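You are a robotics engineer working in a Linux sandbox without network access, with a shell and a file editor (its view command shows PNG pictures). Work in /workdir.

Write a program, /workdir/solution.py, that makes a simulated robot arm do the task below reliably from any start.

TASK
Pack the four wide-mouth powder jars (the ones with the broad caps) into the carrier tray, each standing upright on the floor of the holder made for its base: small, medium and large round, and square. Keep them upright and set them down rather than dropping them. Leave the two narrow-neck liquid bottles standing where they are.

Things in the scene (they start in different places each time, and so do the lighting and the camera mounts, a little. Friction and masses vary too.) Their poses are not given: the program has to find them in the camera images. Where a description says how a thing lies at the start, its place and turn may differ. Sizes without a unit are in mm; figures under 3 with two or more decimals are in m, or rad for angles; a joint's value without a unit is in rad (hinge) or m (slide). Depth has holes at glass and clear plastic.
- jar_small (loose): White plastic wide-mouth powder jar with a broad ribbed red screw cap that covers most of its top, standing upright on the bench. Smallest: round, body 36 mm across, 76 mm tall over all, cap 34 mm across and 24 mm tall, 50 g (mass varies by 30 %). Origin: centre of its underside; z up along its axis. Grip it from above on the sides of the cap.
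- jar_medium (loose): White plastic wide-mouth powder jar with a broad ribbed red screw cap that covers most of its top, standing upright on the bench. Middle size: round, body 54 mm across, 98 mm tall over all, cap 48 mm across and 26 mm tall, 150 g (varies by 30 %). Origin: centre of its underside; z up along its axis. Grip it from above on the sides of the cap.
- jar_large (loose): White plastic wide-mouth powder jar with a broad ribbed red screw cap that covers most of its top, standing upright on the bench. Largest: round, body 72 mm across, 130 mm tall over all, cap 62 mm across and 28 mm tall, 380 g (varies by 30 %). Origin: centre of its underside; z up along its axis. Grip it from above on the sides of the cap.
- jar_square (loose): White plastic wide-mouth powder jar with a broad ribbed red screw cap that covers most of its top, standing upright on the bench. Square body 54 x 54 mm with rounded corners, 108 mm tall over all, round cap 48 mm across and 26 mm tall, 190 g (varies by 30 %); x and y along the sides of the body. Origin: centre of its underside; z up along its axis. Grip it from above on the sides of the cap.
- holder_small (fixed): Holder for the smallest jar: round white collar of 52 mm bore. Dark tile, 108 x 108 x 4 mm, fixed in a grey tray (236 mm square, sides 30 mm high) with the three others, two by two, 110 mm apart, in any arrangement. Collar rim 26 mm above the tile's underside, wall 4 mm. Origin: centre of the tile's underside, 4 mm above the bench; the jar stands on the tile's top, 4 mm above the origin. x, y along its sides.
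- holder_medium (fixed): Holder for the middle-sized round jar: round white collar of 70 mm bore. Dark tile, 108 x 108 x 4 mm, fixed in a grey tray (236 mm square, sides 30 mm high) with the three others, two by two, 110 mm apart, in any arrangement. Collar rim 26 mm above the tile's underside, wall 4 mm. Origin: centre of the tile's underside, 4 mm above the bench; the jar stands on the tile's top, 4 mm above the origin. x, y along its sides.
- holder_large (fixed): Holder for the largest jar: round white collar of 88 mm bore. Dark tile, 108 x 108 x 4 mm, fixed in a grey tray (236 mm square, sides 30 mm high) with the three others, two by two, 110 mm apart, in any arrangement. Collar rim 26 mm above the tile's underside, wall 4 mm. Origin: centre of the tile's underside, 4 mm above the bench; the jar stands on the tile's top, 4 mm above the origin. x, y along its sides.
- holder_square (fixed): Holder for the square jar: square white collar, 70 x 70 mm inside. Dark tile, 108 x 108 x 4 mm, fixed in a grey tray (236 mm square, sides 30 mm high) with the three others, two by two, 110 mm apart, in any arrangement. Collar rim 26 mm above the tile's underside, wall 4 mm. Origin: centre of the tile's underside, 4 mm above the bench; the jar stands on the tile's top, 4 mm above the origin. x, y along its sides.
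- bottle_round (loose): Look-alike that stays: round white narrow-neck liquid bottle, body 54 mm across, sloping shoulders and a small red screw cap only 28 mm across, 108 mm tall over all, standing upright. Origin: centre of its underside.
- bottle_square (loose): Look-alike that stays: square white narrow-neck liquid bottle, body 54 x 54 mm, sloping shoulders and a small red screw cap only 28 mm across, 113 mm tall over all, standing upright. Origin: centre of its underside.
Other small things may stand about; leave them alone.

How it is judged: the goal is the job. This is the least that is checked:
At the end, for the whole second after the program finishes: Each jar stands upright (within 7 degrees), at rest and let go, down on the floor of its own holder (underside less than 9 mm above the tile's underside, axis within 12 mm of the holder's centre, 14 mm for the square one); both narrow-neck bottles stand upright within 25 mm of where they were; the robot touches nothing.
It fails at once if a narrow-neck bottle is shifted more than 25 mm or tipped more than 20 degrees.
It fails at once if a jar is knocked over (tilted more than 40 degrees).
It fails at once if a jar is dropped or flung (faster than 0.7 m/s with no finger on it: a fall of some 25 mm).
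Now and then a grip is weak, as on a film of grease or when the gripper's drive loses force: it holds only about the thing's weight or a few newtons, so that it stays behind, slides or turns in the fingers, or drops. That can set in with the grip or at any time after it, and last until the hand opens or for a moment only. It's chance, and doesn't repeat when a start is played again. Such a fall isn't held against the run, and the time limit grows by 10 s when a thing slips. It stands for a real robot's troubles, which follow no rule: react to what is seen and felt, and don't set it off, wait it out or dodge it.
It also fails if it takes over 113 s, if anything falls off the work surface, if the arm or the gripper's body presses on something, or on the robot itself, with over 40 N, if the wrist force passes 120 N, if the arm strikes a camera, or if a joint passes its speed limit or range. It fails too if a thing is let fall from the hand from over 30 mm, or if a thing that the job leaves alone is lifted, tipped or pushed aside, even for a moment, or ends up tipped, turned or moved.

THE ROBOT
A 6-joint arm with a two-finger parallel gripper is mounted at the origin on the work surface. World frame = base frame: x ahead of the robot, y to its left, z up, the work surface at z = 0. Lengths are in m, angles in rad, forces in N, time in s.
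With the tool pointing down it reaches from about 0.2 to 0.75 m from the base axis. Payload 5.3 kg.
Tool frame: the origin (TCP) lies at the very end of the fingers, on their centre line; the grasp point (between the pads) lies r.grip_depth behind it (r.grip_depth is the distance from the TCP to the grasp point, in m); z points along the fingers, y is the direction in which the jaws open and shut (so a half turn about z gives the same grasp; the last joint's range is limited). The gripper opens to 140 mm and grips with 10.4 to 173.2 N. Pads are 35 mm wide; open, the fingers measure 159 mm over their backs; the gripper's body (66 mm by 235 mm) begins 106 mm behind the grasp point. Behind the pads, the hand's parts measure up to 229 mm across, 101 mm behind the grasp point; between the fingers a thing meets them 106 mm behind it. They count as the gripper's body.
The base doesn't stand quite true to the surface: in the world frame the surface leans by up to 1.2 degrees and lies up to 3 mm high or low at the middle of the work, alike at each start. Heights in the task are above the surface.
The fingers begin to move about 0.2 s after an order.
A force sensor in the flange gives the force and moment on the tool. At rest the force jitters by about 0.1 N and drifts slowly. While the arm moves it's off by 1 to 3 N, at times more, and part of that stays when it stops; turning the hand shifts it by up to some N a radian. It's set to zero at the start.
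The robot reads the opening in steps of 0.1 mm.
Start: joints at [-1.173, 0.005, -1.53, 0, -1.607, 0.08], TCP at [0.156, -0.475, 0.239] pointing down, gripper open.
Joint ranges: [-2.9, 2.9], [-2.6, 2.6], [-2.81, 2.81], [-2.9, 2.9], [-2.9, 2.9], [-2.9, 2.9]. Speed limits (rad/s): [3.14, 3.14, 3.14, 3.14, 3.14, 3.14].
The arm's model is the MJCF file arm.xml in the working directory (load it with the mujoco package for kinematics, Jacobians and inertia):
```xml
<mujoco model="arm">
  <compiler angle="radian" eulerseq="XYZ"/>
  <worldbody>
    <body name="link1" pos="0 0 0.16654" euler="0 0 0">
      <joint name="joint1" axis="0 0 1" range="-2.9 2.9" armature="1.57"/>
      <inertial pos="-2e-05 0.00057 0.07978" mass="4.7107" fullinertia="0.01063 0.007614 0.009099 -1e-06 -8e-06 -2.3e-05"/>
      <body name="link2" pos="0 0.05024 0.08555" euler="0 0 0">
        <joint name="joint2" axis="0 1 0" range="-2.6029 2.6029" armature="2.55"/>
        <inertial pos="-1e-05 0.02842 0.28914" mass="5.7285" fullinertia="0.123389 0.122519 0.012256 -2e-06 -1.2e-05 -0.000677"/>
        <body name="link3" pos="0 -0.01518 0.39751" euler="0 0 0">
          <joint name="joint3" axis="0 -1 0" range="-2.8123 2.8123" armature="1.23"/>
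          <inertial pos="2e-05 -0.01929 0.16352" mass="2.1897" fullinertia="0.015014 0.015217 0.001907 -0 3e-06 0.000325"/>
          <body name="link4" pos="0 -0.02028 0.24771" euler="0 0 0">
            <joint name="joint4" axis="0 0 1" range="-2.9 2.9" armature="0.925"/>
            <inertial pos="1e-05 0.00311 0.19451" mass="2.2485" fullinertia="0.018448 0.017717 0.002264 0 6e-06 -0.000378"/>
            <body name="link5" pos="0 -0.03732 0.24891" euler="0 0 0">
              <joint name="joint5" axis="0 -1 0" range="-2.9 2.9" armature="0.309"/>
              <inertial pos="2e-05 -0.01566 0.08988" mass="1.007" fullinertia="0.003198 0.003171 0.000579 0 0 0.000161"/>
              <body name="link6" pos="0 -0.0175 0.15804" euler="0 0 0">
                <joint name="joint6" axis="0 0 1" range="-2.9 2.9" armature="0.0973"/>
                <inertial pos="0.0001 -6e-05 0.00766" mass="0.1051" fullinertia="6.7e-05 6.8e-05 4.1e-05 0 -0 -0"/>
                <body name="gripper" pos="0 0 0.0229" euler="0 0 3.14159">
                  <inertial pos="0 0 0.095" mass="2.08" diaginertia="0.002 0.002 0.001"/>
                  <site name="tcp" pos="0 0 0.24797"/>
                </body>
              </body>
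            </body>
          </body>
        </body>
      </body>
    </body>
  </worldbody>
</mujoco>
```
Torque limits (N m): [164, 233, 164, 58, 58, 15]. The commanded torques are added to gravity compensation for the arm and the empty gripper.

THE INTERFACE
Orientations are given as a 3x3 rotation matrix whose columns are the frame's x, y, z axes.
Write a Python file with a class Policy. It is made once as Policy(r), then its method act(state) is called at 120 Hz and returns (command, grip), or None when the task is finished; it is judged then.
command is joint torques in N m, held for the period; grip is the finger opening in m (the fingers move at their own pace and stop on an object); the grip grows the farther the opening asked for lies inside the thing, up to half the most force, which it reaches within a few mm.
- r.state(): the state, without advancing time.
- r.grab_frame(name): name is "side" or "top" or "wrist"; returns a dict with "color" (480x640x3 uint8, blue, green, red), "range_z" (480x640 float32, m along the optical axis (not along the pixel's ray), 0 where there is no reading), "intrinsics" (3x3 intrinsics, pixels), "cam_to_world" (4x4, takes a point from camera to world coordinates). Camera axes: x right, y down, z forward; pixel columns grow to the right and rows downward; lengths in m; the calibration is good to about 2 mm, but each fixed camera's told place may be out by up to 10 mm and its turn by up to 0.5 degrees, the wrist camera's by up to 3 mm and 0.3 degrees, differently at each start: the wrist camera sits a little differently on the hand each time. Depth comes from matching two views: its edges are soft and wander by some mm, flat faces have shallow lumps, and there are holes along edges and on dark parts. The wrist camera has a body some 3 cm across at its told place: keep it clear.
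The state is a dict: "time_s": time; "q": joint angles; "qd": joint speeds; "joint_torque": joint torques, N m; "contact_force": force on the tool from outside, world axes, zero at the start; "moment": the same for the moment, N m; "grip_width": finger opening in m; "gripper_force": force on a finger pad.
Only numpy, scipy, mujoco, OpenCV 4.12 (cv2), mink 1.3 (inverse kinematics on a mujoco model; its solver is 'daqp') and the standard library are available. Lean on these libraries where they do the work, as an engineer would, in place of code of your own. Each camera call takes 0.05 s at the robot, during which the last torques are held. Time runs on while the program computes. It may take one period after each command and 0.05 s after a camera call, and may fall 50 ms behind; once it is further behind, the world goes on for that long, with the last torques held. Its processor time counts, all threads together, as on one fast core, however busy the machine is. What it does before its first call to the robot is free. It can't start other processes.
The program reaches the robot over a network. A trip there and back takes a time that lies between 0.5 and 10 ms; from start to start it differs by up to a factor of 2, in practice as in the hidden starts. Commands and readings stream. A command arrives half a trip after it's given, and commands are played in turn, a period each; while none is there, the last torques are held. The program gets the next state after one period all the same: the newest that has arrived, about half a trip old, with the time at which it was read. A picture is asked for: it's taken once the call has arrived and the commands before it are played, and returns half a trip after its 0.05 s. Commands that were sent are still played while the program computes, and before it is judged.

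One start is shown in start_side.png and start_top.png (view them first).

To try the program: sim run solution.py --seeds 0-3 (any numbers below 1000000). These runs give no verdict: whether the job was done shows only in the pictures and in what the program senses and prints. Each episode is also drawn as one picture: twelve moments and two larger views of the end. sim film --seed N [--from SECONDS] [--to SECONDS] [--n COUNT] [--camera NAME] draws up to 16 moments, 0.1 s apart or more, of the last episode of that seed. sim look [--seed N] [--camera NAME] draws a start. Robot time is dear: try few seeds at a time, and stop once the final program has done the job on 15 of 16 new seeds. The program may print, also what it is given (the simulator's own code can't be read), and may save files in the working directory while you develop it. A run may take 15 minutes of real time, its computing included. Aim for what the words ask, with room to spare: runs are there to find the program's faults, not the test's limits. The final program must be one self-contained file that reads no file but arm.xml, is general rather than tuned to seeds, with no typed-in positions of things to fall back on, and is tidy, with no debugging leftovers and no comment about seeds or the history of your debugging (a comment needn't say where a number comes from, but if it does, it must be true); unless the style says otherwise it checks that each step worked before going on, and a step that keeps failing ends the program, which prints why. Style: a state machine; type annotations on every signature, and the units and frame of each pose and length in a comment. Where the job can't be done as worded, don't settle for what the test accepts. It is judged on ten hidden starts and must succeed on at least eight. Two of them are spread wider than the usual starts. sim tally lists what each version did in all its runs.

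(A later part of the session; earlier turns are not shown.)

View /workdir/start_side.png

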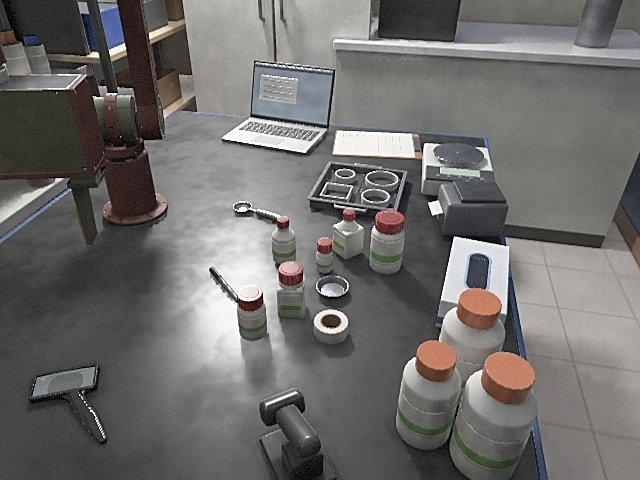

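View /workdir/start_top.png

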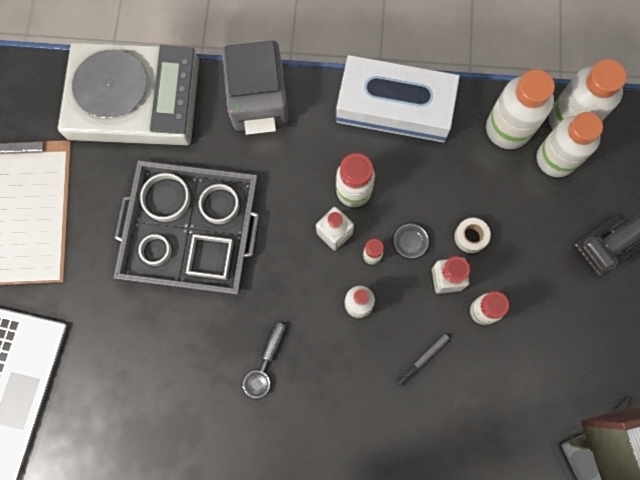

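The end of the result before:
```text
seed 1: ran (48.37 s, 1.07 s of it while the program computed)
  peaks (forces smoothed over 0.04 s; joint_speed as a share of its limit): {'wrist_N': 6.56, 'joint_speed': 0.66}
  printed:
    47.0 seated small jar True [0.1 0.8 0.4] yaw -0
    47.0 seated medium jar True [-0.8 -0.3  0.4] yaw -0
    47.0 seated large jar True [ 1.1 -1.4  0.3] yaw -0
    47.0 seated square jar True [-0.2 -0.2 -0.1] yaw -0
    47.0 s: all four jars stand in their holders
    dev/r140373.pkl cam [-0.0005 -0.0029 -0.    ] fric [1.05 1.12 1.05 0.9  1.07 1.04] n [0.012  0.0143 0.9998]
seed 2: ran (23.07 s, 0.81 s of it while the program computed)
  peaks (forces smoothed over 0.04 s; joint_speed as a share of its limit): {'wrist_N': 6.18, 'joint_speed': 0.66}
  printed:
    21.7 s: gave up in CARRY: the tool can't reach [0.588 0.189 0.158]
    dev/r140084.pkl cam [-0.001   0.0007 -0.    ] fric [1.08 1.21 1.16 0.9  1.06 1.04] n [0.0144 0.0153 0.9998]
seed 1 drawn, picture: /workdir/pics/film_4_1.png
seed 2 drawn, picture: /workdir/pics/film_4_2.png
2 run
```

```bash
cd /workdir; python dev/lg.py dev/r140084.pkl;python -c "
import pickle,numpy as np
L=pickle.load(open('dev/r140084.pkl','rb'))[1];print(L[-1,1:7])"; python dev/lg.py dev/r140373.pkl
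```

View /workdir/m.png

View /workdir/pics/film_4_1.png

```text
0.0 -> SURVEY small jar
0.1 -> CALIBRATE small jar
7.4 -> CHOOSE small jar
7.7 -> LOCATE medium jar
8.8 -> GRASP medium jar
10.6 -> LIFT medium jar
11.5 held LIFT medium jar 0.8 cap_in_tool [  0.2  -0.6 -21.8] tilt 0.0 z 51.8 yaw 11.8 F 87 w 0.0458
11.5 -> CARRY medium jar
13.7 -> LOWER medium jar
13.8 held LOWER medium jar 0.9 cap_in_tool [  0.2  -0.7 -21.8] tilt 0.0 z 52.0 yaw 11.8 F 87 w 0.0458
15.8 held LOWER medium jar 0.9 cap_in_tool [  0.3  -0.6 -21.9] tilt 0.0 z 8.5 yaw 11.8 F 87 w 0.0458
15.8 -> RELEASE medium jar
16.9 -> INSPECT medium jar
17.0 seated medium jar True [ 0.4 -0.6  0.4] yaw 0
17.0 -> CHOOSE medium jar
17.0 -> LOCATE large jar
19.4 -> GRASP large jar
20.8 -> LIFT large jar
21.7 held LIFT large jar 0.6 cap_in_tool [  0.3  -0.4 -23.7] tilt 0.0 z 51.5 yaw 11.8 F 87 w 0.0597
21.7 -> CARRY large jar
[-0.62144786  0.51849544 -1.06280787 -0.02028831 -1.56347387 -2.46013222]
0.0 -> SURVEY small jar
0.1 -> CALIBRATE small jar
7.5 -> CHOOSE small jar
7.7 -> LOCATE square jar
8.9 -> GRASP square jar
10.6 -> LIFT square jar
11.4 held LIFT square jar 0.9 cap_in_tool [  0.2   0.3 -22.1] tilt 0.0 z 52.0 yaw 0.9 F 87 w 0.0459
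11.4 -> CARRY square jar
13.6 -> LOWER square jar
13.7 held LOWER square jar 1.0 cap_in_tool [  0.3   0.3 -22. ] tilt 0.0 z 52.0 yaw -0.1 F 87 w 0.0459
15.8 held LOWER square jar 1.0 cap_in_tool [  0.2   0.5 -22. ] tilt 0.0 z 8.7 yaw -0.1 F 87 w 0.0459
15.8 -> RELEASE square jar
16.8 -> INSPECT square jar
16.9 seated square jar True [-0.1 -0.2  0.5] yaw -1
16.9 -> CHOOSE square jar
16.9 -> LOCATE medium jar
18.6 -> GRASP medium jar
20.4 -> LIFT medium jar
21.3 held LIFT medium jar 1.1 cap_in_tool [  0.4   0.4 -22.1] tilt 0.0 z 52.1 yaw -13.1 F 87 w 0.0458
21.3 -> CARRY medium jar
25.0 -> LOWER medium jar
25.1 held LOWER medium jar 0.6 cap_in_tool [  0.   -0.6 -22.2] tilt 0.0 z 52.1 yaw -13.1 F 87 w 0.0458
27.1 held LOWER medium jar 0.8 cap_in_tool [ -0.5  -1.1 -22.1] tilt 0.0 z 9.0 yaw -13.1 F 87 w 0.0458
27.1 -> RELEASE medium jar
28.2 -> INSPECT medium jar
28.3 seated medium jar True [ 0.9 -0.   0.6] yaw -0
28.3 -> CHOOSE medium jar
28.3 -> LOCATE large jar
29.7 -> GRASP large jar
31.1 -> LIFT large jar
31.9 held LIFT large jar 1.0 cap_in_tool [  0.3   0.3 -23.9] tilt 0.0 z 51.8 yaw -13.1 F 87 w 0.0599
31.9 -> CARRY large jar
33.4 -> LOWER large jar
33.5 held LOWER large jar 1.1 cap_in_tool [  0.3   0.5 -23.9] tilt 0.0 z 51.7 yaw -13.1 F 87 w 0.0599
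35.5 held LOWER large jar 0.9 cap_in_tool [  0.3   0.2 -24. ] tilt 0.0 z 8.8 yaw -13.1 F 87 w 0.0599
35.5 -> RELEASE large jar
36.5 -> INSPECT large jar
36.6 seated large jar True [-0.3 -0.5  0.5] yaw -0
36.6 -> CHOOSE large jar
36.6 -> LOCATE small jar
37.9 -> GRASP small jar
39.9 -> LIFT small jar
40.8 held LIFT small jar 1.2 cap_in_tool [ -0.2  -1.5 -20.2] tilt 0.0 z 52.2 yaw -13.1 F 87 w 0.0317
40.8 -> CARRY small jar
42.5 -> LOWER small jar
42.6 held LOWER small jar 1.3 cap_in_tool [ -0.2  -1.6 -20.2] tilt 0.0 z 52.0 yaw -13.1 F 87 w 0.0317
44.6 held LOWER small jar 1.4 cap_in_tool [ -0.1  -1.7 -20.2] tilt 0.0 z 9.1 yaw -13.1 F 87 w 0.0317
44.6 -> RELEASE small jar
45.8 -> INSPECT small jar
45.9 seated small jar True [0.9 1.2 0.8] yaw -0
45.9 -> CHOOSE small jar
45.9 -> REVIEW small jar
47.0 seated small jar True [0.1 0.8 0.4] yaw -0
47.0 seated medium jar True [-0.8 -0.3  0.4] yaw -0
47.0 seated large jar True [ 1.1 -1.4  0.3] yaw -0
47.0 seated square jar True [-0.2 -0.2 -0.1] yaw -0
47.0 -> DONE small jar
```

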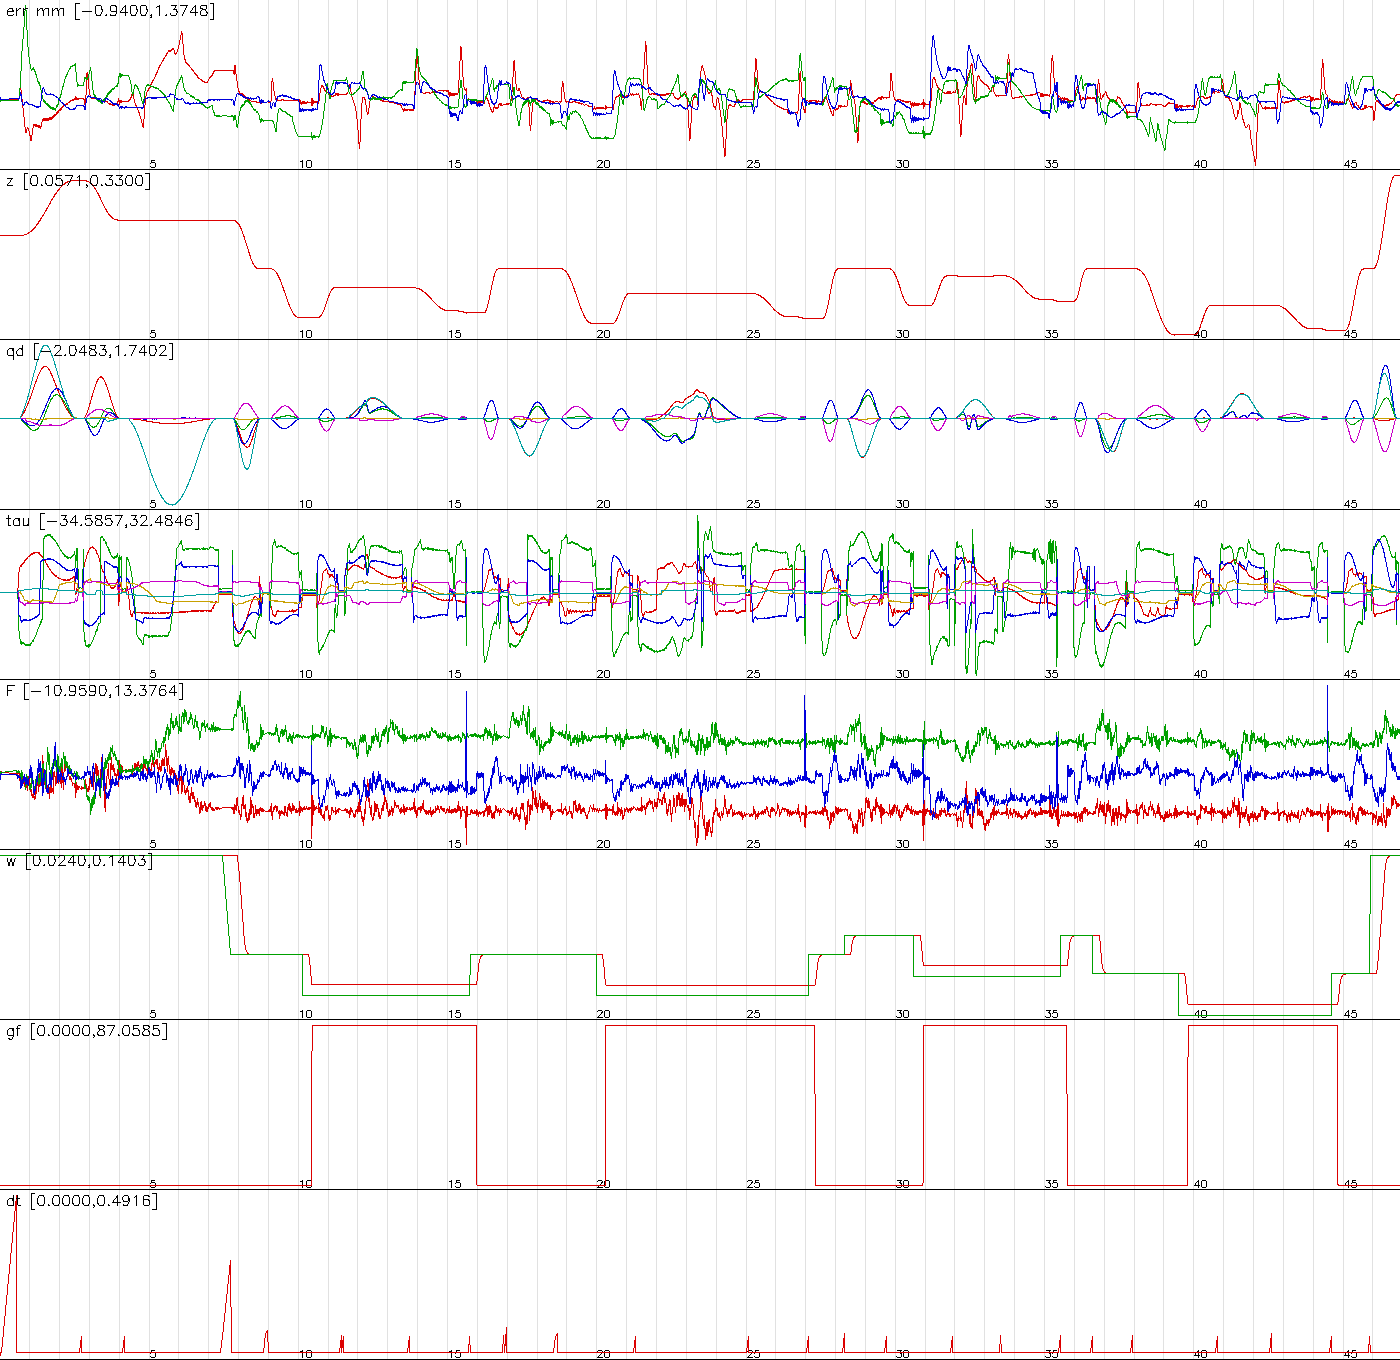

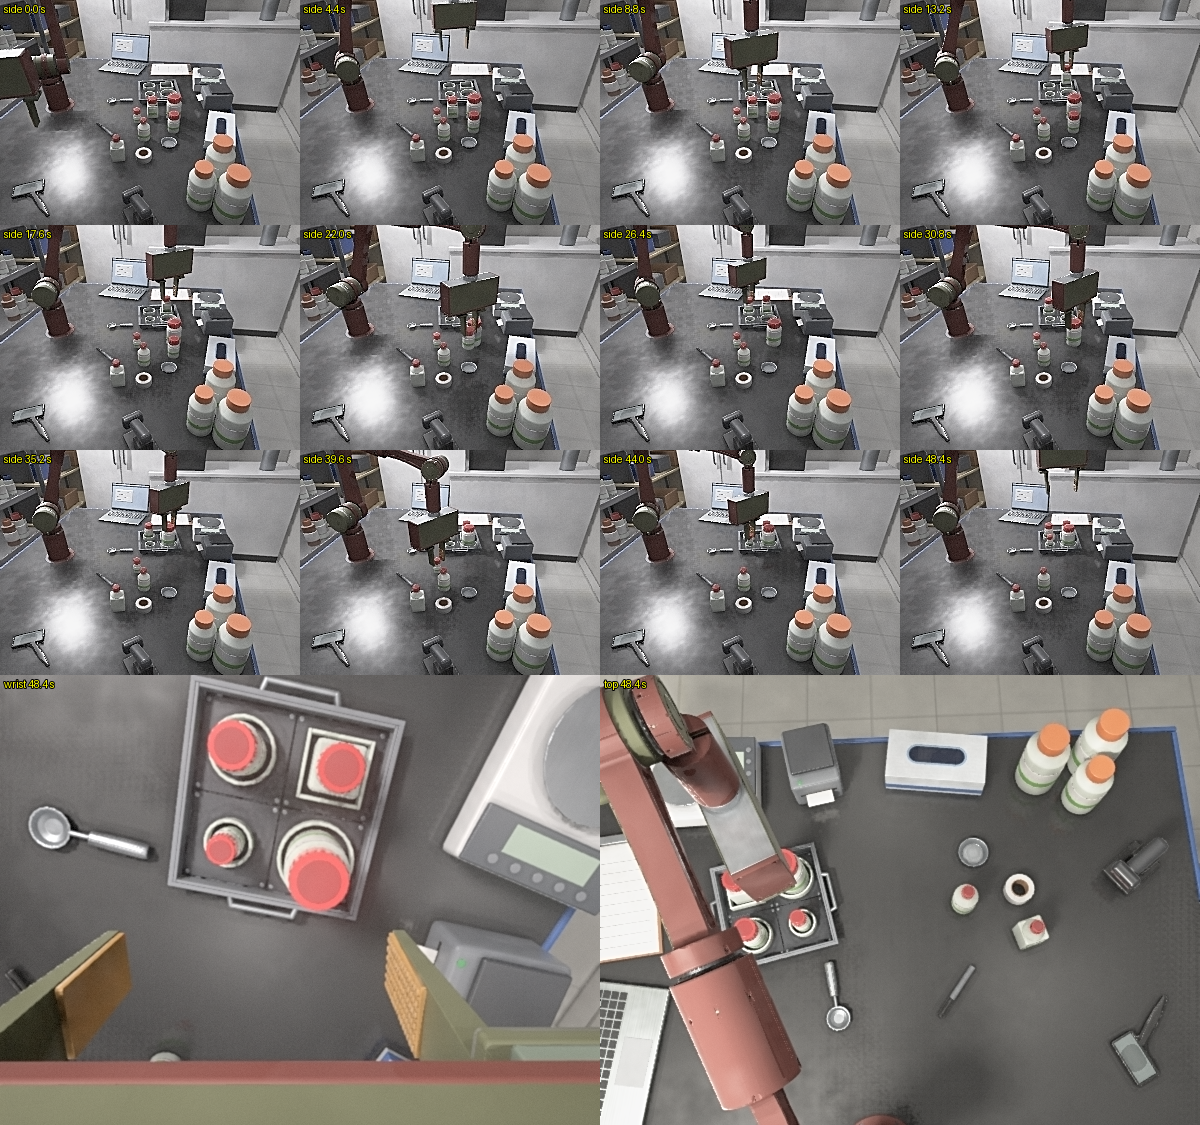

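```bash
cd /workdir; PYTHONPATH=dev python - <<'E'
from ed import Ed
e=Ed()
e.between('def sweep(','# -------','''def sweep(start: Array, end: Array, line: Array | None = None) -> list[Array]:
    """Tool poses from start to end along a line of points (m), straight if None.

    The yaw changes evenly relative to the arm's bearing, so the last joint moves one way only.
    """
    first, last = (tool_angles(pose) - [heading(pose[:2, 3]), 0, 0] for pose in (start, end))
    if line is None:
        line = resample(np.array([start[:3, 3], end[:3, 3]]), 0.03)
    shares = np.linspace(0, 1, max(len(line), int(np.abs(last - first).max() / 0.15) + 3))
    positions = CubicSpline(np.linspace(0, 1, len(line)), line)(shares)
    angles = first + np.outer(shares, last - first)
    angles[:, 0] += np.arctan2(positions[:, 1], positions[:, 0])
    rotations = Rotation.from_euler("ZYX", angles).as_matrix()
    return [make_pose(p, rotation @ DOWN) for p, rotation in zip(positions, rotations)]


''')
e.rep('''        scores = np.minimum(rooms, 0.02) - 0.003 * turning + [bonus for _, bonus in options]
''','''        twist = np.abs([wrap(tool_angles(tool)[0] - heading(tool[:2, 3])) for tool, _ in options])
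        scores = (np.minimum(rooms, 0.02) - 0.003 * turning - 0.01 * np.maximum(twist - 1.8, 0)
                  + [bonus for _, bonus in options])
''')
e.rep("self.held = self.as_gripped = np.linalg.inv(self.tool()) @ self.poses[self.jar]","self.held = self.as_gripped = self.in_hand(self.poses[self.jar])")
e.rep('''        tool = self.tool()
        pose = self.find(view, self.jar, cap_top(self.jar, tool @ self.held), 0.035)
''','''        pose = self.find(view, self.jar, cap_top(self.jar, self.tool() @ self.held), 0.035)
''')
e.rep('''            self.held = np.linalg.inv(tool) @ pose
        self.poses[self.jar] = tool @ self.held
''','''            self.held = self.in_hand(pose)
        self.poses[self.jar] = self.tool() @ self.held
''')
e.rep('''    def measure_held(''','''    def in_hand(self, pose: Array) -> Array:
        """A gripped jar's pose in the tool frame, given that the pads centre and square its cap."""
        held = np.linalg.inv(self.tool()) @ pose
        top, axis = cap_top(self.jar, held) * [1, 0, 1], held[:3, 2] * [1, 0, 1]
        rotation = Rotation.align_vectors([axis], [held[:3, 2]])[0].as_matrix() @ held[:3, :3]
        return make_pose(top - self.jar.height * rotation[:, 2], rotation)

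    def measure_held(''')
e.save()
E
cat > dev/inj.txt <<'E'
Rec2=Policy
class Policy(Rec2):
    done=0;t0=None;hist=[]
    def act(s,st):
        c=super().act(st)
        if c is None: return c
        if s.t0 is None and s.state is State.CARRY and len(s.packed)>=s.done*2 and s.done<2 and s.arm.qd.any() and s.distance_to_goal()<DIST[s.done]:
            s.t0=s.now;print(f'{s.now:.1f} INJECT drop',s.jar.name)
        if s.t0 is not None:
            if s.now-s.t0<.2: return c[0],s.jar.cap+.004
            s.t0=None;s.done+=1
        return c
DIST=[.12,.16]
E
python dev/mk.py dev/inj.txt; sim run dev/rec.py --seeds 2-3
```

```text
seed 2: stopped at 87.39 s: the program stopped with an error, or used up its computing time (87.39 s, 1.84 s of it while the program computed)
  peaks (forces smoothed over 0.04 s; joint_speed as a share of its limit): {'wrist_N': 22.1, 'joint_speed': 0.66}
  printed:
    Traceback (most recent call last):
      File "/workdir/dev/rec.py", line 1274, in act
        c=super().act(st)
      File "/workdir/dev/rec.py", line 1267, in act
        pickle.dump((s.rec.fr,np.array(s.log),s.ev,s.bench,s.clutter),open(n,'wb'));return None
        ~~~~~~~~~~~^^^^^^^^^^^^^^^^^^^^^^^^^^^^^^^^^^^^^^^^^^^^^^^^^^^^^^^^^^^^^^^^
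    OSError: [Errno 27] File too large
    12.7 INJECT drop medium jar
    13.2 s: CARRY: the grip on the medium jar gave on the way
    27.1 s: CARRY: the grip on the large jar gave on the way
    57.7 INJECT drop square jar
    58.2 s: CARRY: the grip on the square jar gave on the way
    65.5 s: LIFT: the grip on the square jar gave on lifting
    87.4 seated small jar True [0.4 0.2 0.5] yaw 0
    87.4 seated medium jar True [-0.2  0.2  0.5] yaw 0
    87.4 seated large jar True [-0.9  2.   0.6] yaw 0
    87.4 seated square jar True [-1.  -0.2  0.3] yaw 2
    87.4 s: all four jars stand in their holders
    dev/r141757.pkl cam [-0.0009  0.0007 -0.    ] fric [1.05 1.13 1.04 1.07 1.06 1.05] n [0.0144 0.0153 0.9998]
seed 3: ran (18.14 s, 1.28 s of it while the program computed)
  peaks (forces smoothed over 0.04 s; joint_speed as a share of its limit): {'wrist_N': 4.65, 'joint_speed': 0.66}
  printed:
    13.9 INJECT drop small jar
    14.3 s: CARRY: the grip on the small jar gave on the way
    16.5 s: gave up in GRASP: the hand has no clear, reachable pose for the small jar
    dev/r140885.pkl cam [ 0.0011 -0.001   0.    ] fric [1.07 1.09 1.05 0.9  1.06 1.04] n [0.0107 0.0145 0.9998]
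seed 2 drawn, picture: /workdir/pics/film_6_2.png
seed 3 drawn, picture: /workdir/pics/film_6_3.png
2 run
```

```bash
cd /workdir; wc solution.py; ls -la dev/*.pkl; python dev/lg.py dev/r140885.pkl | tail -12; python dev/t.py dev/r140885.pkl 14 17; sim film --seed 2 --from 12.6 --to 28 --n 16
```

View /workdir/m.png

View /workdir/pics/film_6_2.png

```text
 1236  7516 62858 solution.py
-rw-r--r-- 1 agent agent 28923534 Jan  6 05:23 dev/probe_30316.pkl
-rw-r--r-- 1 agent agent 27773862 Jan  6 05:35 dev/r137067.pkl
-rw-r--r-- 1 agent agent 24930960 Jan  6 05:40 dev/r140084.pkl
-rw-r--r-- 1 agent agent 55875389 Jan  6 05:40 dev/r140373.pkl
-rw-r--r-- 1 agent agent 20471509 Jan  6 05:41 dev/r140885.pkl
-rw-r--r-- 1 agent agent 67108864 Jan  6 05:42 dev/r141757.pkl
0.1 -> CALIBRATE small jar
7.4 -> CHOOSE small jar
7.7 -> LOCATE small jar
9.1 -> GRASP small jar
11.1 -> LIFT small jar
12.0 held LIFT small jar 1.1 cap_in_tool [  0.6   0.  -20. ] tilt 0.0 z 52.0 yaw -2.4 F 87 w 0.0317
12.0 -> CARRY small jar
14.3 -> STEADY small jar
14.4 held STEADY small jar 1.1 cap_in_tool [  0.6   0.  -20. ] tilt 0.0 z 52.1 yaw 3.4 F 0 w 0.0251
14.4 -> SEARCH small jar
15.5 -> LOCATE small jar
16.5 -> GRASP small jar
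14.3 STEADY small jar
     measure_tumbled 0.203 [0.5185 0.2533 0.0725] [0.4547 0.2524 0.0312] [0.8394 0.0117 0.5434] -12
15.5 SEARCH small jar
     measure_tumbled 0.199 [0.5313 0.2282 0.0259] [0.4555 0.2223 0.0256] [0.997  0.0774 0.0043] 4
16.4 LOCATE small jar
     measure_tumbled 0.203 [0.5315 0.2278 0.0258] [0.4557 0.2221 0.0257] [0.9972 0.075  0.0007] 4
picture: /workdir/pics/part_0_2.png
```

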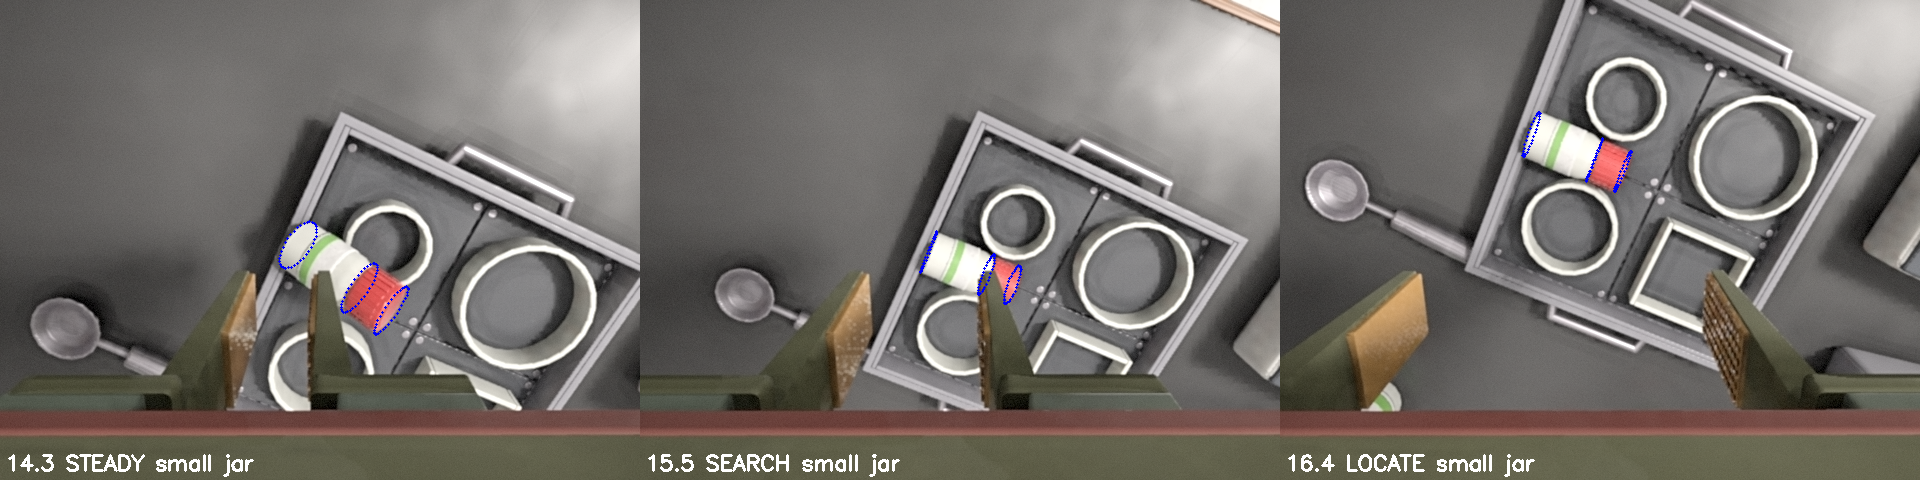

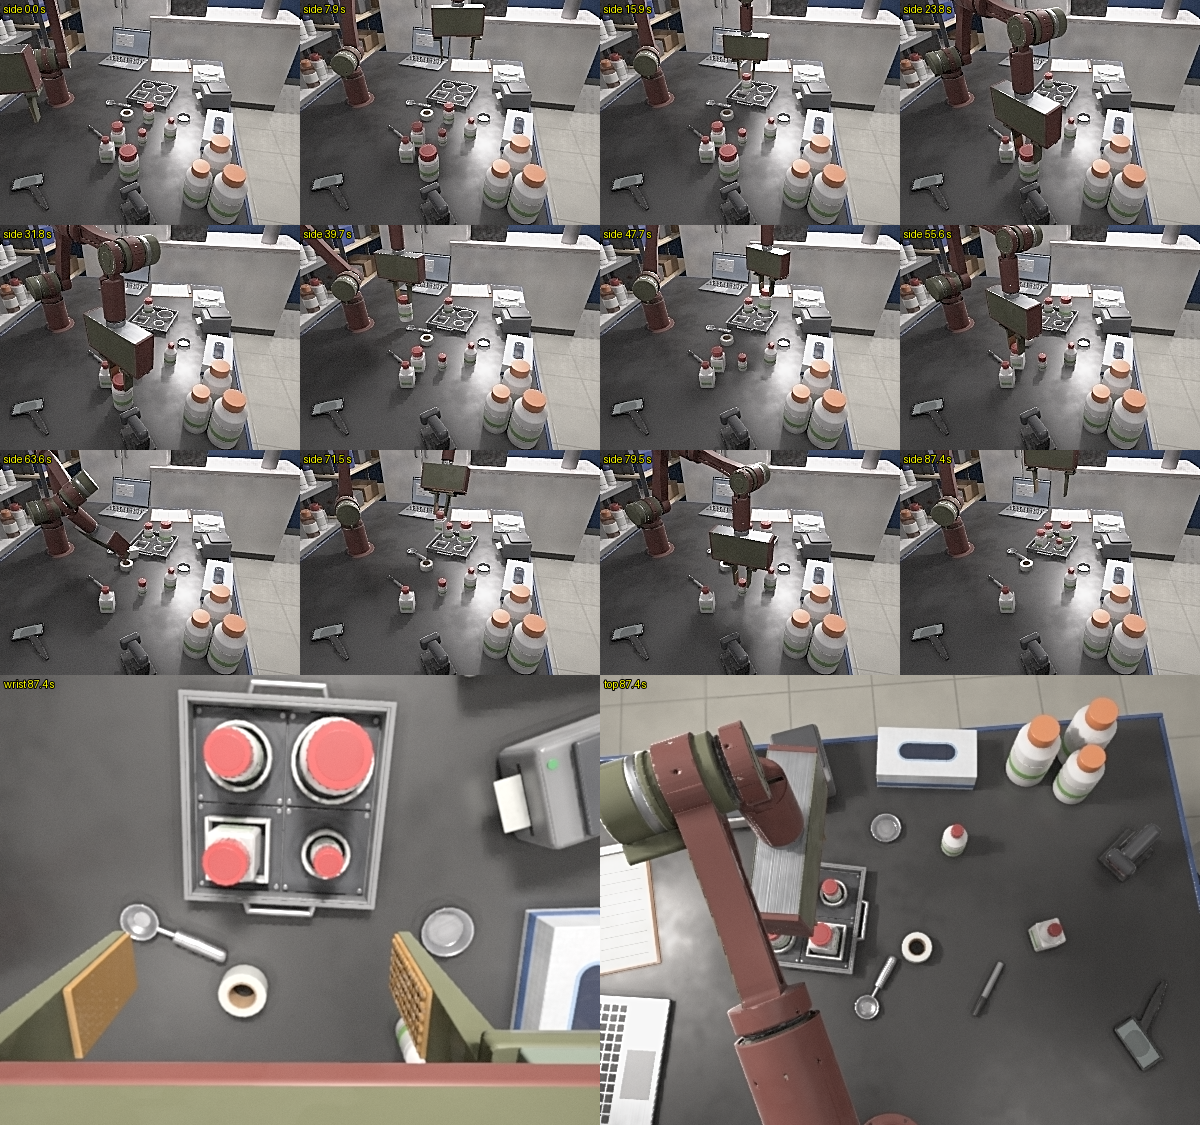

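```bash
cd /workdir; grep -E '^\s*(def|class) ' solution.py | awk '{print $2}' | cut -d'(' -f1 | sort | uniq -d; PYTHONPATH=dev python - <<'E'
from ed import Ed
e=Ed()
e.rep("import CubicSpline","import CubicHermiteSpline, CubicSpline")
e.rep('''JAW_GAP = 0.010        # m between each open pad and the cap
''','''JAW_GAP = 0.010        # m between each open pad and the cap; half as much for a fallen jar
''')
e.rep("FINGER = 0.014         # m, thickness of a finger","FINGER = 0.014         # m, thickness of a finger\nFINGERTIP = 0.0105     # m, the same near its end")
e.between("    side = (opening + FINGER)","        [[0, 0, -0.18]",'''    fingers = [[[0, side * (opening + thickness) / 2, z], [PAD_WIDTH / 2, thickness / 2, half]]
               for side in (-1, 1)
               for thickness, z, half in ((FINGERTIP, -0.015, 0.015), (FINGER, -0.071, 0.041))]
    boxes = np.array([  # m, tool frame: centre, then half size
        *fingers,
''')
e.rep('''        return self.jar.cap + 2 * JAW_GAP''','''        return self.jar.cap + (2 * JAW_GAP if tilt(self.poses[self.jar]) < FALLEN else JAW_GAP)''')
e.rep('''MAX_TRIES = 5 ''','''FALLEN = np.radians(45)   # rad; a jar tilted further is not gripped along its axis
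MAX_TRIES = 5 ''')
e.rep("if tilt(pose) < np.radians(45):","if tilt(pose) < FALLEN:")
e.between("            for angle, sink, flip in","        if not options:",'''            # sink: m from the jar's axis down to the fingertips; back: m out towards the cap's top
            for angle, (sink, back), flip in itertools.product(
                    np.radians([25, 35, 45, 55, 65, 75]),
                    ((0.008, 0.0), (0.003, 0.0), (-0.002, 0.0), (0.008, 0.007), (0.003, 0.007)),
                    (0.0, np.pi)):
                rotation = Rotation.from_euler("Y", -angle).as_matrix() @ turn(flip) @ DOWN
                tips = [sink, 0.0, neck + back + PAD_WIDTH / 2 * np.sin(angle)]
                tool = frame @ make_pose(tips, rotation)
                if slant(tool) < np.radians(65):
                    options.append((tool, 1.5 * (sink - back) - 0.02 * max(slant(tool), angle)))
''')
e.rep("rooms[index] > 0.002","rooms[index] > 0.001")
e.between("        duration = max(length / speed","        def steer",'''        cruise = max(length / speed, swing / (1.2 if self.holding() else 1.8), 0.21)  # s
        ramp = min(cruise - 0.01, max(0.2, 1.5 * length / cruise / ACCELERATION, 0.4 * swing / cruise))
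        cruise = max(cruise, np.sqrt(1.5 * length / ACCELERATION), np.sqrt(0.4 * swing))
        duration = cruise + ramp
        pace = CubicHermiteSpline([0, ramp, cruise, duration], [0, 1 / cruise, 1 / cruise, 0], [0] * 4)
        progress = pace.antiderivative()

'''.replace('''        cruise = max(length / speed, swing / (1.2 if self.holding() else 1.8), 0.21)  # s
        ramp = min(cruise - 0.01, max(0.2, 1.5 * length / cruise / ACCELERATION, 0.4 * swing / cruise))
        cruise = max(cruise, np.sqrt(1.5 * length / ACCELERATION), np.sqrt(0.4 * swing))
''','''        effort = max(1.5 * length / ACCELERATION, 0.4 * swing)  # s^2, least ramp time x cruise time
        cruise = max(length / speed, swing / (1.2 if self.holding() else 1.8), 1.05 * effort ** 0.5, 0.2)
        ramp = max(effort / cruise, 0.15)
'''))
e.between("            u = (self.now - began)","            yield\n        if stopped",'''            elapsed = self.now - began
            share, rate = float(progress(elapsed)), float(pace(elapsed))
            steer(share, rate, float(pace(elapsed, 1)))
''')
e.rep("at a mean speed (m/s)","at up to a speed (m/s)")
e.rep("FIRM_GRIP = 45","ACCELERATION = 1.0     # m/s^2 along a path\nFIRM_GRIP = 45")
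e.rep("speed: float = 0.3,","speed: float = 0.45,")
e.rep("self.move(target, speed=0.08, force_limit=BUMP)","self.move(target, speed=0.1, force_limit=BUMP)")
e.rep("self.tool_height(level)), speed=0.08)","self.tool_height(level)), speed=0.12)")
e.rep("speed=0.16","speed=0.2")
e.rep("legs.append((floor + 0.004, 0.03, BUMP))","legs.append((floor + 0.004, 0.04, BUMP))")
e.rep("legs.append((floor - 0.004, 0.01, TOUCH))","legs.append((floor - 0.004, 0.015, TOUCH))")
e.rep("0.06 * slant(tool))), 0.15)","0.06 * slant(tool))), 0.2)")
e.save()
m=open('dev/mk.py').read()
m=m.replace("pickle.dump((s.rec.fr,np.array(s.log),s.ev,s.bench,s.clutter),open(n,'wb'));return None","pickle.dump(([],np.array(s.log),s.ev,s.bench,s.clutter),open(n,'wb'));[pickle.dump(s.rec.fr[i:i+20],open(n+f'.{i//20}','wb')) for i in range(0,len(s.rec.fr),20)];return None")
open('dev/mk.py','w').write(m)
t=open('dev/t.py').read().replace(";K={",";import glob;fr=fr+[f for n in sorted(glob.glob(sys.argv[1]+'.*')) for f in pickle.load(open(n,'rb'))];K={");open('dev/t.py','w').write(t)
E
rm dev/r141757.pkl
cat > dev/mc.py <<'E'
# kinematic stand-in: perfect servo and perception, random layouts, optional toppling
import sys;sys.path.insert(0,'.')
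import numpy as np,solution as S,pickle,io,contextlib,traceback
from scipy.spatial.transform import Rotation as Ro
fr,L,ev,B,cl=pickle.load(open('dev/r140885.pkl','rb'));K={k.name:k for k in S.KINDS}
far=cl[(cl[:,0]>.73)|(cl[:,1]<-.48)|(cl[:,1]>.46)|(cl[:,0]<.3)]
class R:
    def state(s): return dict(time_s=0,q=np.array([-1.173,.005,-1.53,0,-1.607,.08]),qd=np.zeros(6),contact_force=np.zeros(3),grip_width=.14,gripper_force=0)
class P(S.Policy):
    def look(s): yield; return None
    def update_neighbours(s,v): pass
    def find(s,v,k,top,w): return s.true[k] if np.linalg.norm(S.cap_top(k,s.true[k])-top)<w else None
    def survey(s):
        yield from s.move(s.viewpoint(s.tray.centre,.25,S.heading(s.tray.centre)-np.pi/2))
        yield from s.move(s.viewpoint(s.tray.centre,.25,S.heading(s.tray.centre)+np.pi/2));return S.State.CHOOSE
def trial(seed,mode):
    g=np.random.default_rng(seed);p=P(R());p.bench=B
    p.tray=S.Tray(np.array([g.uniform(.42,.6),g.uniform(.17,.33)]),g.uniform(-.6,.6),tuple(g.permutation(4)));p.clutter=np.vstack([far,p.tray.points()]);xy=[]
    while len(xy)<6:
        c=np.array([g.uniform(.33,.68),g.uniform(-.42,.03)])
        if np.hypot(*c)<.74 and all(np.linalg.norm(c-d)>.082 for d in xy) and np.linalg.norm(p.clutter[:,:2]-c,axis=1).min()>.055: xy.append(c)
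    p.true={k:S.make_pose([*c,0],S.turn(g.uniform(0,7))) for k,c in zip(S.KINDS,xy)};p.poses=dict(p.true)
    st=R().state();att=None;drop=g.integers(4) if mode else -1;worst=1;vmax=0;n=0;q5=9
    while True:
        try: next(p.machine)
        except StopIteration: break
        n+=1;st=dict(st,time_s=st['time_s']+1/120,q=p.arm.q.copy());p.sensed=st;T=p.tool();k=p.jar;vmax=max(vmax,abs(p.arm.qd).max());q5=min(q5,abs(p.arm.q[4]))
        if p.grip<k.cap and p.state is S.State.GRASP and att is None: att=np.linalg.inv(T)@p.true[k]
        if p.grip>k.cap: att=None
        st['contact_force']=np.zeros(3)
        if att is not None:
            p.true[k]=T@att
            if p.state is S.State.LOWER and p.true[k][2,3]<p.goal[2,3]: st['contact_force']=np.array([0,0,9.])
            if len(p.packed)==drop and p.state is S.State.CARRY and p.distance_to_goal()<.17:
                for _ in range(500):
                    c=p.true[k][:2,3]+g.normal(0,.06,2);ob=p.obstacles(k);Rm=Ro.from_euler('ZY',[g.uniform(0,7),np.pi/2]).as_matrix()
                    q=S.make_pose([*c,k.body/2+.03*(np.linalg.norm(c-p.tray.centre)<.13)],Rm)
                    if min(d.min() for d in S.jar_distances(k,S.apply(np.linalg.inv(q),ob)))>-.001: break
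                p.true[k]=q;att=None;drop=-1;print('drop',k.name,q[:3,3].round(2),q[:3,2].round(1))
        st['grip_width']=k.cap-.002 if att is not None else p.grip;st['gripper_force']=87*(att is not None)
        if n%12==0:
            ob=p.obstacles(k);ob=ob[np.linalg.norm(ob[:,:2]-T[:2,3],axis=1)<.45];r=S.hand_room(T,min(p.grip,p.opening()),ob)
            if att is not None and p.state is not S.State.GRASP: r=min(r,min(d.min() for d in S.jar_distances(k,S.apply(np.linalg.inv(p.true[k]),ob[ob[:,2]>.012]))))
            if r<worst: worst=r;ws=p.state.name
    return f'{p.state.name} t={p.now:.0f} room={1e3*worst:.1f}@{ws} v={vmax:.2f} q5={q5:.2f}'
def job(a):
    o=io.StringIO()
    with contextlib.redirect_stdout(o):
        try: r=trial(*a)
        except Exception: r=traceback.format_exc()
    return f"{a[0]} {r} "+('' if r.startswith('DONE') else ' | '.join(o.getvalue().splitlines()))
if __name__=='__main__':
    p=P(R());f=fr[-1];p.bench=B;p.tray=S.Tray(*f['tray']);p.clutter=cl;p.poses={K[k]:v for k,v in f['poses'].items()};p.jar=S.JARS[0];p.arm.q=L[-1,1:7];p.sensed['q']=p.arm.q
    try: t=p.best_grasp();print('wedged',t.round(3),S.hand_room(t,p.opening(),cl))
    except S.Failure as e: print(e)
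    import multiprocessing as mp
    with mp.Pool(4) as pool:
        for r in pool.imap(job,[(i,int(sys.argv[1])) for i in range(int(sys.argv[2]))]): print(r)
E
export OMP_NUM_THREADS=1 OPENBLAS_NUM_THREADS=1; python dev/mc.py 0 32;python dev/mc.py 1 40
```

```text
__init__
gaps
misfit
the hand has no clear, reachable pose for the small jar
0 DONE t=42 room=8.0@LOWER v=1.80 q5=1.33 
1 DONE t=46 room=8.0@LOWER v=1.80 q5=1.25 
2 DONE t=44 room=8.0@LOWER v=1.80 q5=1.29 
3 DONE t=42 room=8.0@LOWER v=1.80 q5=1.25 
4 DONE t=44 room=8.0@LOWER v=1.80 q5=1.25 
5 DONE t=53 room=8.0@LOWER v=1.80 q5=1.25 
6 DONE t=44 room=8.0@LOWER v=1.80 q5=1.27 
7 DONE t=44 room=8.0@LOWER v=1.80 q5=1.30 
8 DONE t=54 room=8.0@LOWER v=1.80 q5=1.25 
9 DONE t=45 room=8.0@LOWER v=1.80 q5=1.30 
10 DONE t=42 room=8.0@LOWER v=1.80 q5=1.27 
11 DONE t=45 room=8.0@LOWER v=1.80 q5=1.27 
12 DONE t=46 room=8.0@LOWER v=1.80 q5=1.25 
13 DONE t=53 room=8.0@LOWER v=1.80 q5=1.32 
14 DONE t=46 room=8.0@LOWER v=1.80 q5=1.26 
15 DONE t=45 room=8.0@LOWER v=1.80 q5=1.27 
16 DONE t=42 room=8.0@LOWER v=1.80 q5=1.27 
17 DONE t=45 room=8.0@LOWER v=1.80 q5=1.25 
18 DONE t=45 room=8.0@LOWER v=1.80 q5=1.26 
19 DONE t=45 room=8.0@LOWER v=1.80 q5=1.28 
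20 DONE t=46 room=8.0@LOWER v=1.80 q5=1.25 
21 DONE t=44 room=8.0@LOWER v=1.80 q5=1.30 
22 DONE t=45 room=8.0@LOWER v=1.80 q5=1.28 
23 DONE t=54 room=8.0@LOWER v=1.80 q5=1.30 
24 DONE t=43 room=8.0@LOWER v=1.80 q5=1.26 
25 DONE t=44 room=8.0@LOWER v=1.80 q5=1.27 
26 DONE t=43 room=8.0@LOWER v=1.80 q5=1.26 
27 DONE t=46 room=8.0@LOWER v=1.80 q5=1.29 
28 DONE t=45 room=8.0@LOWER v=1.80 q5=1.25 
29 DONE t=45 room=8.0@LOWER v=1.80 q5=1.27 
30 DONE t=46 room=8.0@LOWER v=1.80 q5=1.28 
31 DONE t=50 room=8.0@LOWER v=1.80 q5=1.25 
the hand has no clear, reachable pose for the small jar
0 DONE t=57 room=8.0@LOWER v=1.80 q5=0.58 
1 DONE t=60 room=1.3@RELEASE v=1.80 q5=1.25 
2 DONE t=58 room=8.0@LOWER v=1.80 q5=1.29 
3 LIFT t=16 room=22.0@CARRY v=1.80 q5=1.32 drop square jar [0.56 0.17 0.06] [1.  0.2 0. ] | 10.6 s: CARRY: the grip on the square jar gave on the way | 16.1 s: gave up in LIFT: the tool can't reach [0.657 0.194 0.273]
4 GRASP t=31 room=8.0@LOWER v=1.80 q5=1.25 drop large jar [0.51 0.05 0.04] [-0.2 -1.   0. ] | 29.3 s: CARRY: the grip on the large jar gave on the way | 31.2 s: gave up in GRASP: the hand has no clear, reachable pose for the large jar
5 DONE t=65 room=4.4@LIFT v=1.80 q5=1.25 
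6 LIFT t=47 room=8.0@LOWER v=1.80 q5=1.27 drop medium jar [ 0.55 -0.1   0.03] [ 1.  -0.2  0. ] | 39.8 s: CARRY: the grip on the medium jar gave on the way | 47.1 s: gave up in LIFT: the tool can't reach [ 0.635 -0.119  0.262]
7 DONE t=58 room=8.0@LOWER v=1.80 q5=1.30 
8 DONE t=66 room=0.5@GRASP v=1.80 q5=1.25 
9 DONE t=57 room=5.5@GRASP v=1.80 q5=1.30 
10 GRASP t=30 room=8.0@LOWER v=1.80 q5=1.27 drop large jar [0.69 0.04 0.04] [ 0.7 -0.8  0. ] | 29.0 s: CARRY: the grip on the large jar gave on the way | 30.2 s: gave up in GRASP: the hand has no clear, reachable pose for the large jar
11 GRASP t=12 room=13.8@CARRY v=1.80 q5=1.36 drop large jar [0.63 0.23 0.04] [0.5 0.9 0. ] | 11.0 s: CARRY: the grip on the large jar gave on the way | 12.3 s: gave up in GRASP: the hand has no clear, reachable pose for the large jar
12 DONE t=59 room=0.1@LIFT v=1.80 q5=1.25 
13 LIFT t=54 room=8.0@LOWER v=1.80 q5=1.32 drop square jar [0.48 0.03 0.03] [0.9 0.3 0. ] | 48.1 s: CARRY: the grip on the square jar gave on the way | 54.1 s: gave up in LIFT: the tool can't reach [0.57  0.059 0.27 ]
14 LIFT t=18 room=19.5@GRASP v=1.80 q5=1.39 drop large jar [0.5  0.33 0.07] [1.  0.2 0. ] | 12.1 s: CARRY: the grip on the large jar gave on the way | 18.1 s: gave up in LIFT: the tool can't reach [0.616 0.356 0.293]
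15 DONE t=58 room=8.0@LOWER v=1.80 q5=0.80 
16 DONE t=55 room=2.6@GRASP v=1.80 q5=1.18 
17 DONE t=59 room=0.0@LIFT v=1.80 q5=0.76 
18 LIFT t=47 room=8.0@LOWER v=1.80 q5=1.26 drop medium jar [0.5  0.04 0.03] [ 1.  -0.2  0. ] | 40.3 s: CARRY: the grip on the medium jar gave on the way | 47.0 s: gave up in LIFT: the tool can't reach [0.592 0.024 0.26 ]
19 LIFT t=29 room=2.0@GRASP v=1.80 q5=1.28 drop medium jar [0.6  0.13 0.03] [ 0.9 -0.3  0. ] | 23.2 s: CARRY: the grip on the medium jar gave on the way | 29.4 s: gave up in LIFT: the tool can't reach [0.687 0.098 0.263]
20 DONE t=59 room=8.0@LOWER v=1.80 q5=1.25 
21 LIFT t=39 room=2.2@GRASP v=1.80 q5=1.30 drop large jar [0.73 0.04 0.04] [ 0.3 -1.   0. ] | 32.8 s: CARRY: the grip on the large jar gave on the way | 38.7 s: gave up in LIFT: the tool can't reach [ 0.762 -0.074  0.293]
22 DONE t=57 room=0.0@LIFT v=1.80 q5=0.57 
23 DONE t=67 room=0.0@LIFT v=1.80 q5=0.95 
24 GRASP t=40 room=8.0@LOWER v=1.80 q5=1.26 drop square jar [0.54 0.13 0.06] [-0.5  0.8  0. ] | 38.3 s: CARRY: the grip on the square jar gave on the way | 40.0 s: gave up in GRASP: the hand has no clear, reachable pose for the square jar
25 GRASP t=13 room=22.1@CARRY v=1.80 q5=1.32 drop square jar [0.3  0.2  0.03] [-0.8 -0.6  0. ] | 11.3 s: CARRY: the grip on the square jar gave on the way | 12.7 s: gave up in GRASP: the hand has no clear, reachable pose for the square jar
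26 DONE t=56 room=-0.0@LIFT v=1.80 q5=1.15 
27 DONE t=59 room=8.0@LOWER v=1.80 q5=0.61 
28 DONE t=64 room=2.6@GRASP v=1.80 q5=0.52 
29 DONE t=69 room=4.7@GRASP v=1.80 q5=1.18 
30 DONE t=58 room=6.6@GRASP v=1.80 q5=0.88 
31 DONE t=62 room=-3.6@GRASP v=1.80 q5=1.05 
32 DONE t=58 room=6.6@GRASP v=1.80 q5=1.09 
33 DONE t=71 room=3.9@CARRY v=1.80 q5=1.25 
34 DONE t=57 room=4.3@GRASP v=1.80 q5=0.57 
35 DONE t=65 room=1.1@LIFT v=1.80 q5=0.54 
36 DONE t=63 room=8.0@LOWER v=1.80 q5=1.26 
37 DONE t=60 room=6.6@GRASP v=1.80 q5=0.98 
38 DONE t=57 room=8.0@LOWER v=1.80 q5=0.71 
39 DONE t=59 room=8.0@LOWER v=1.80 q5=0.85
```

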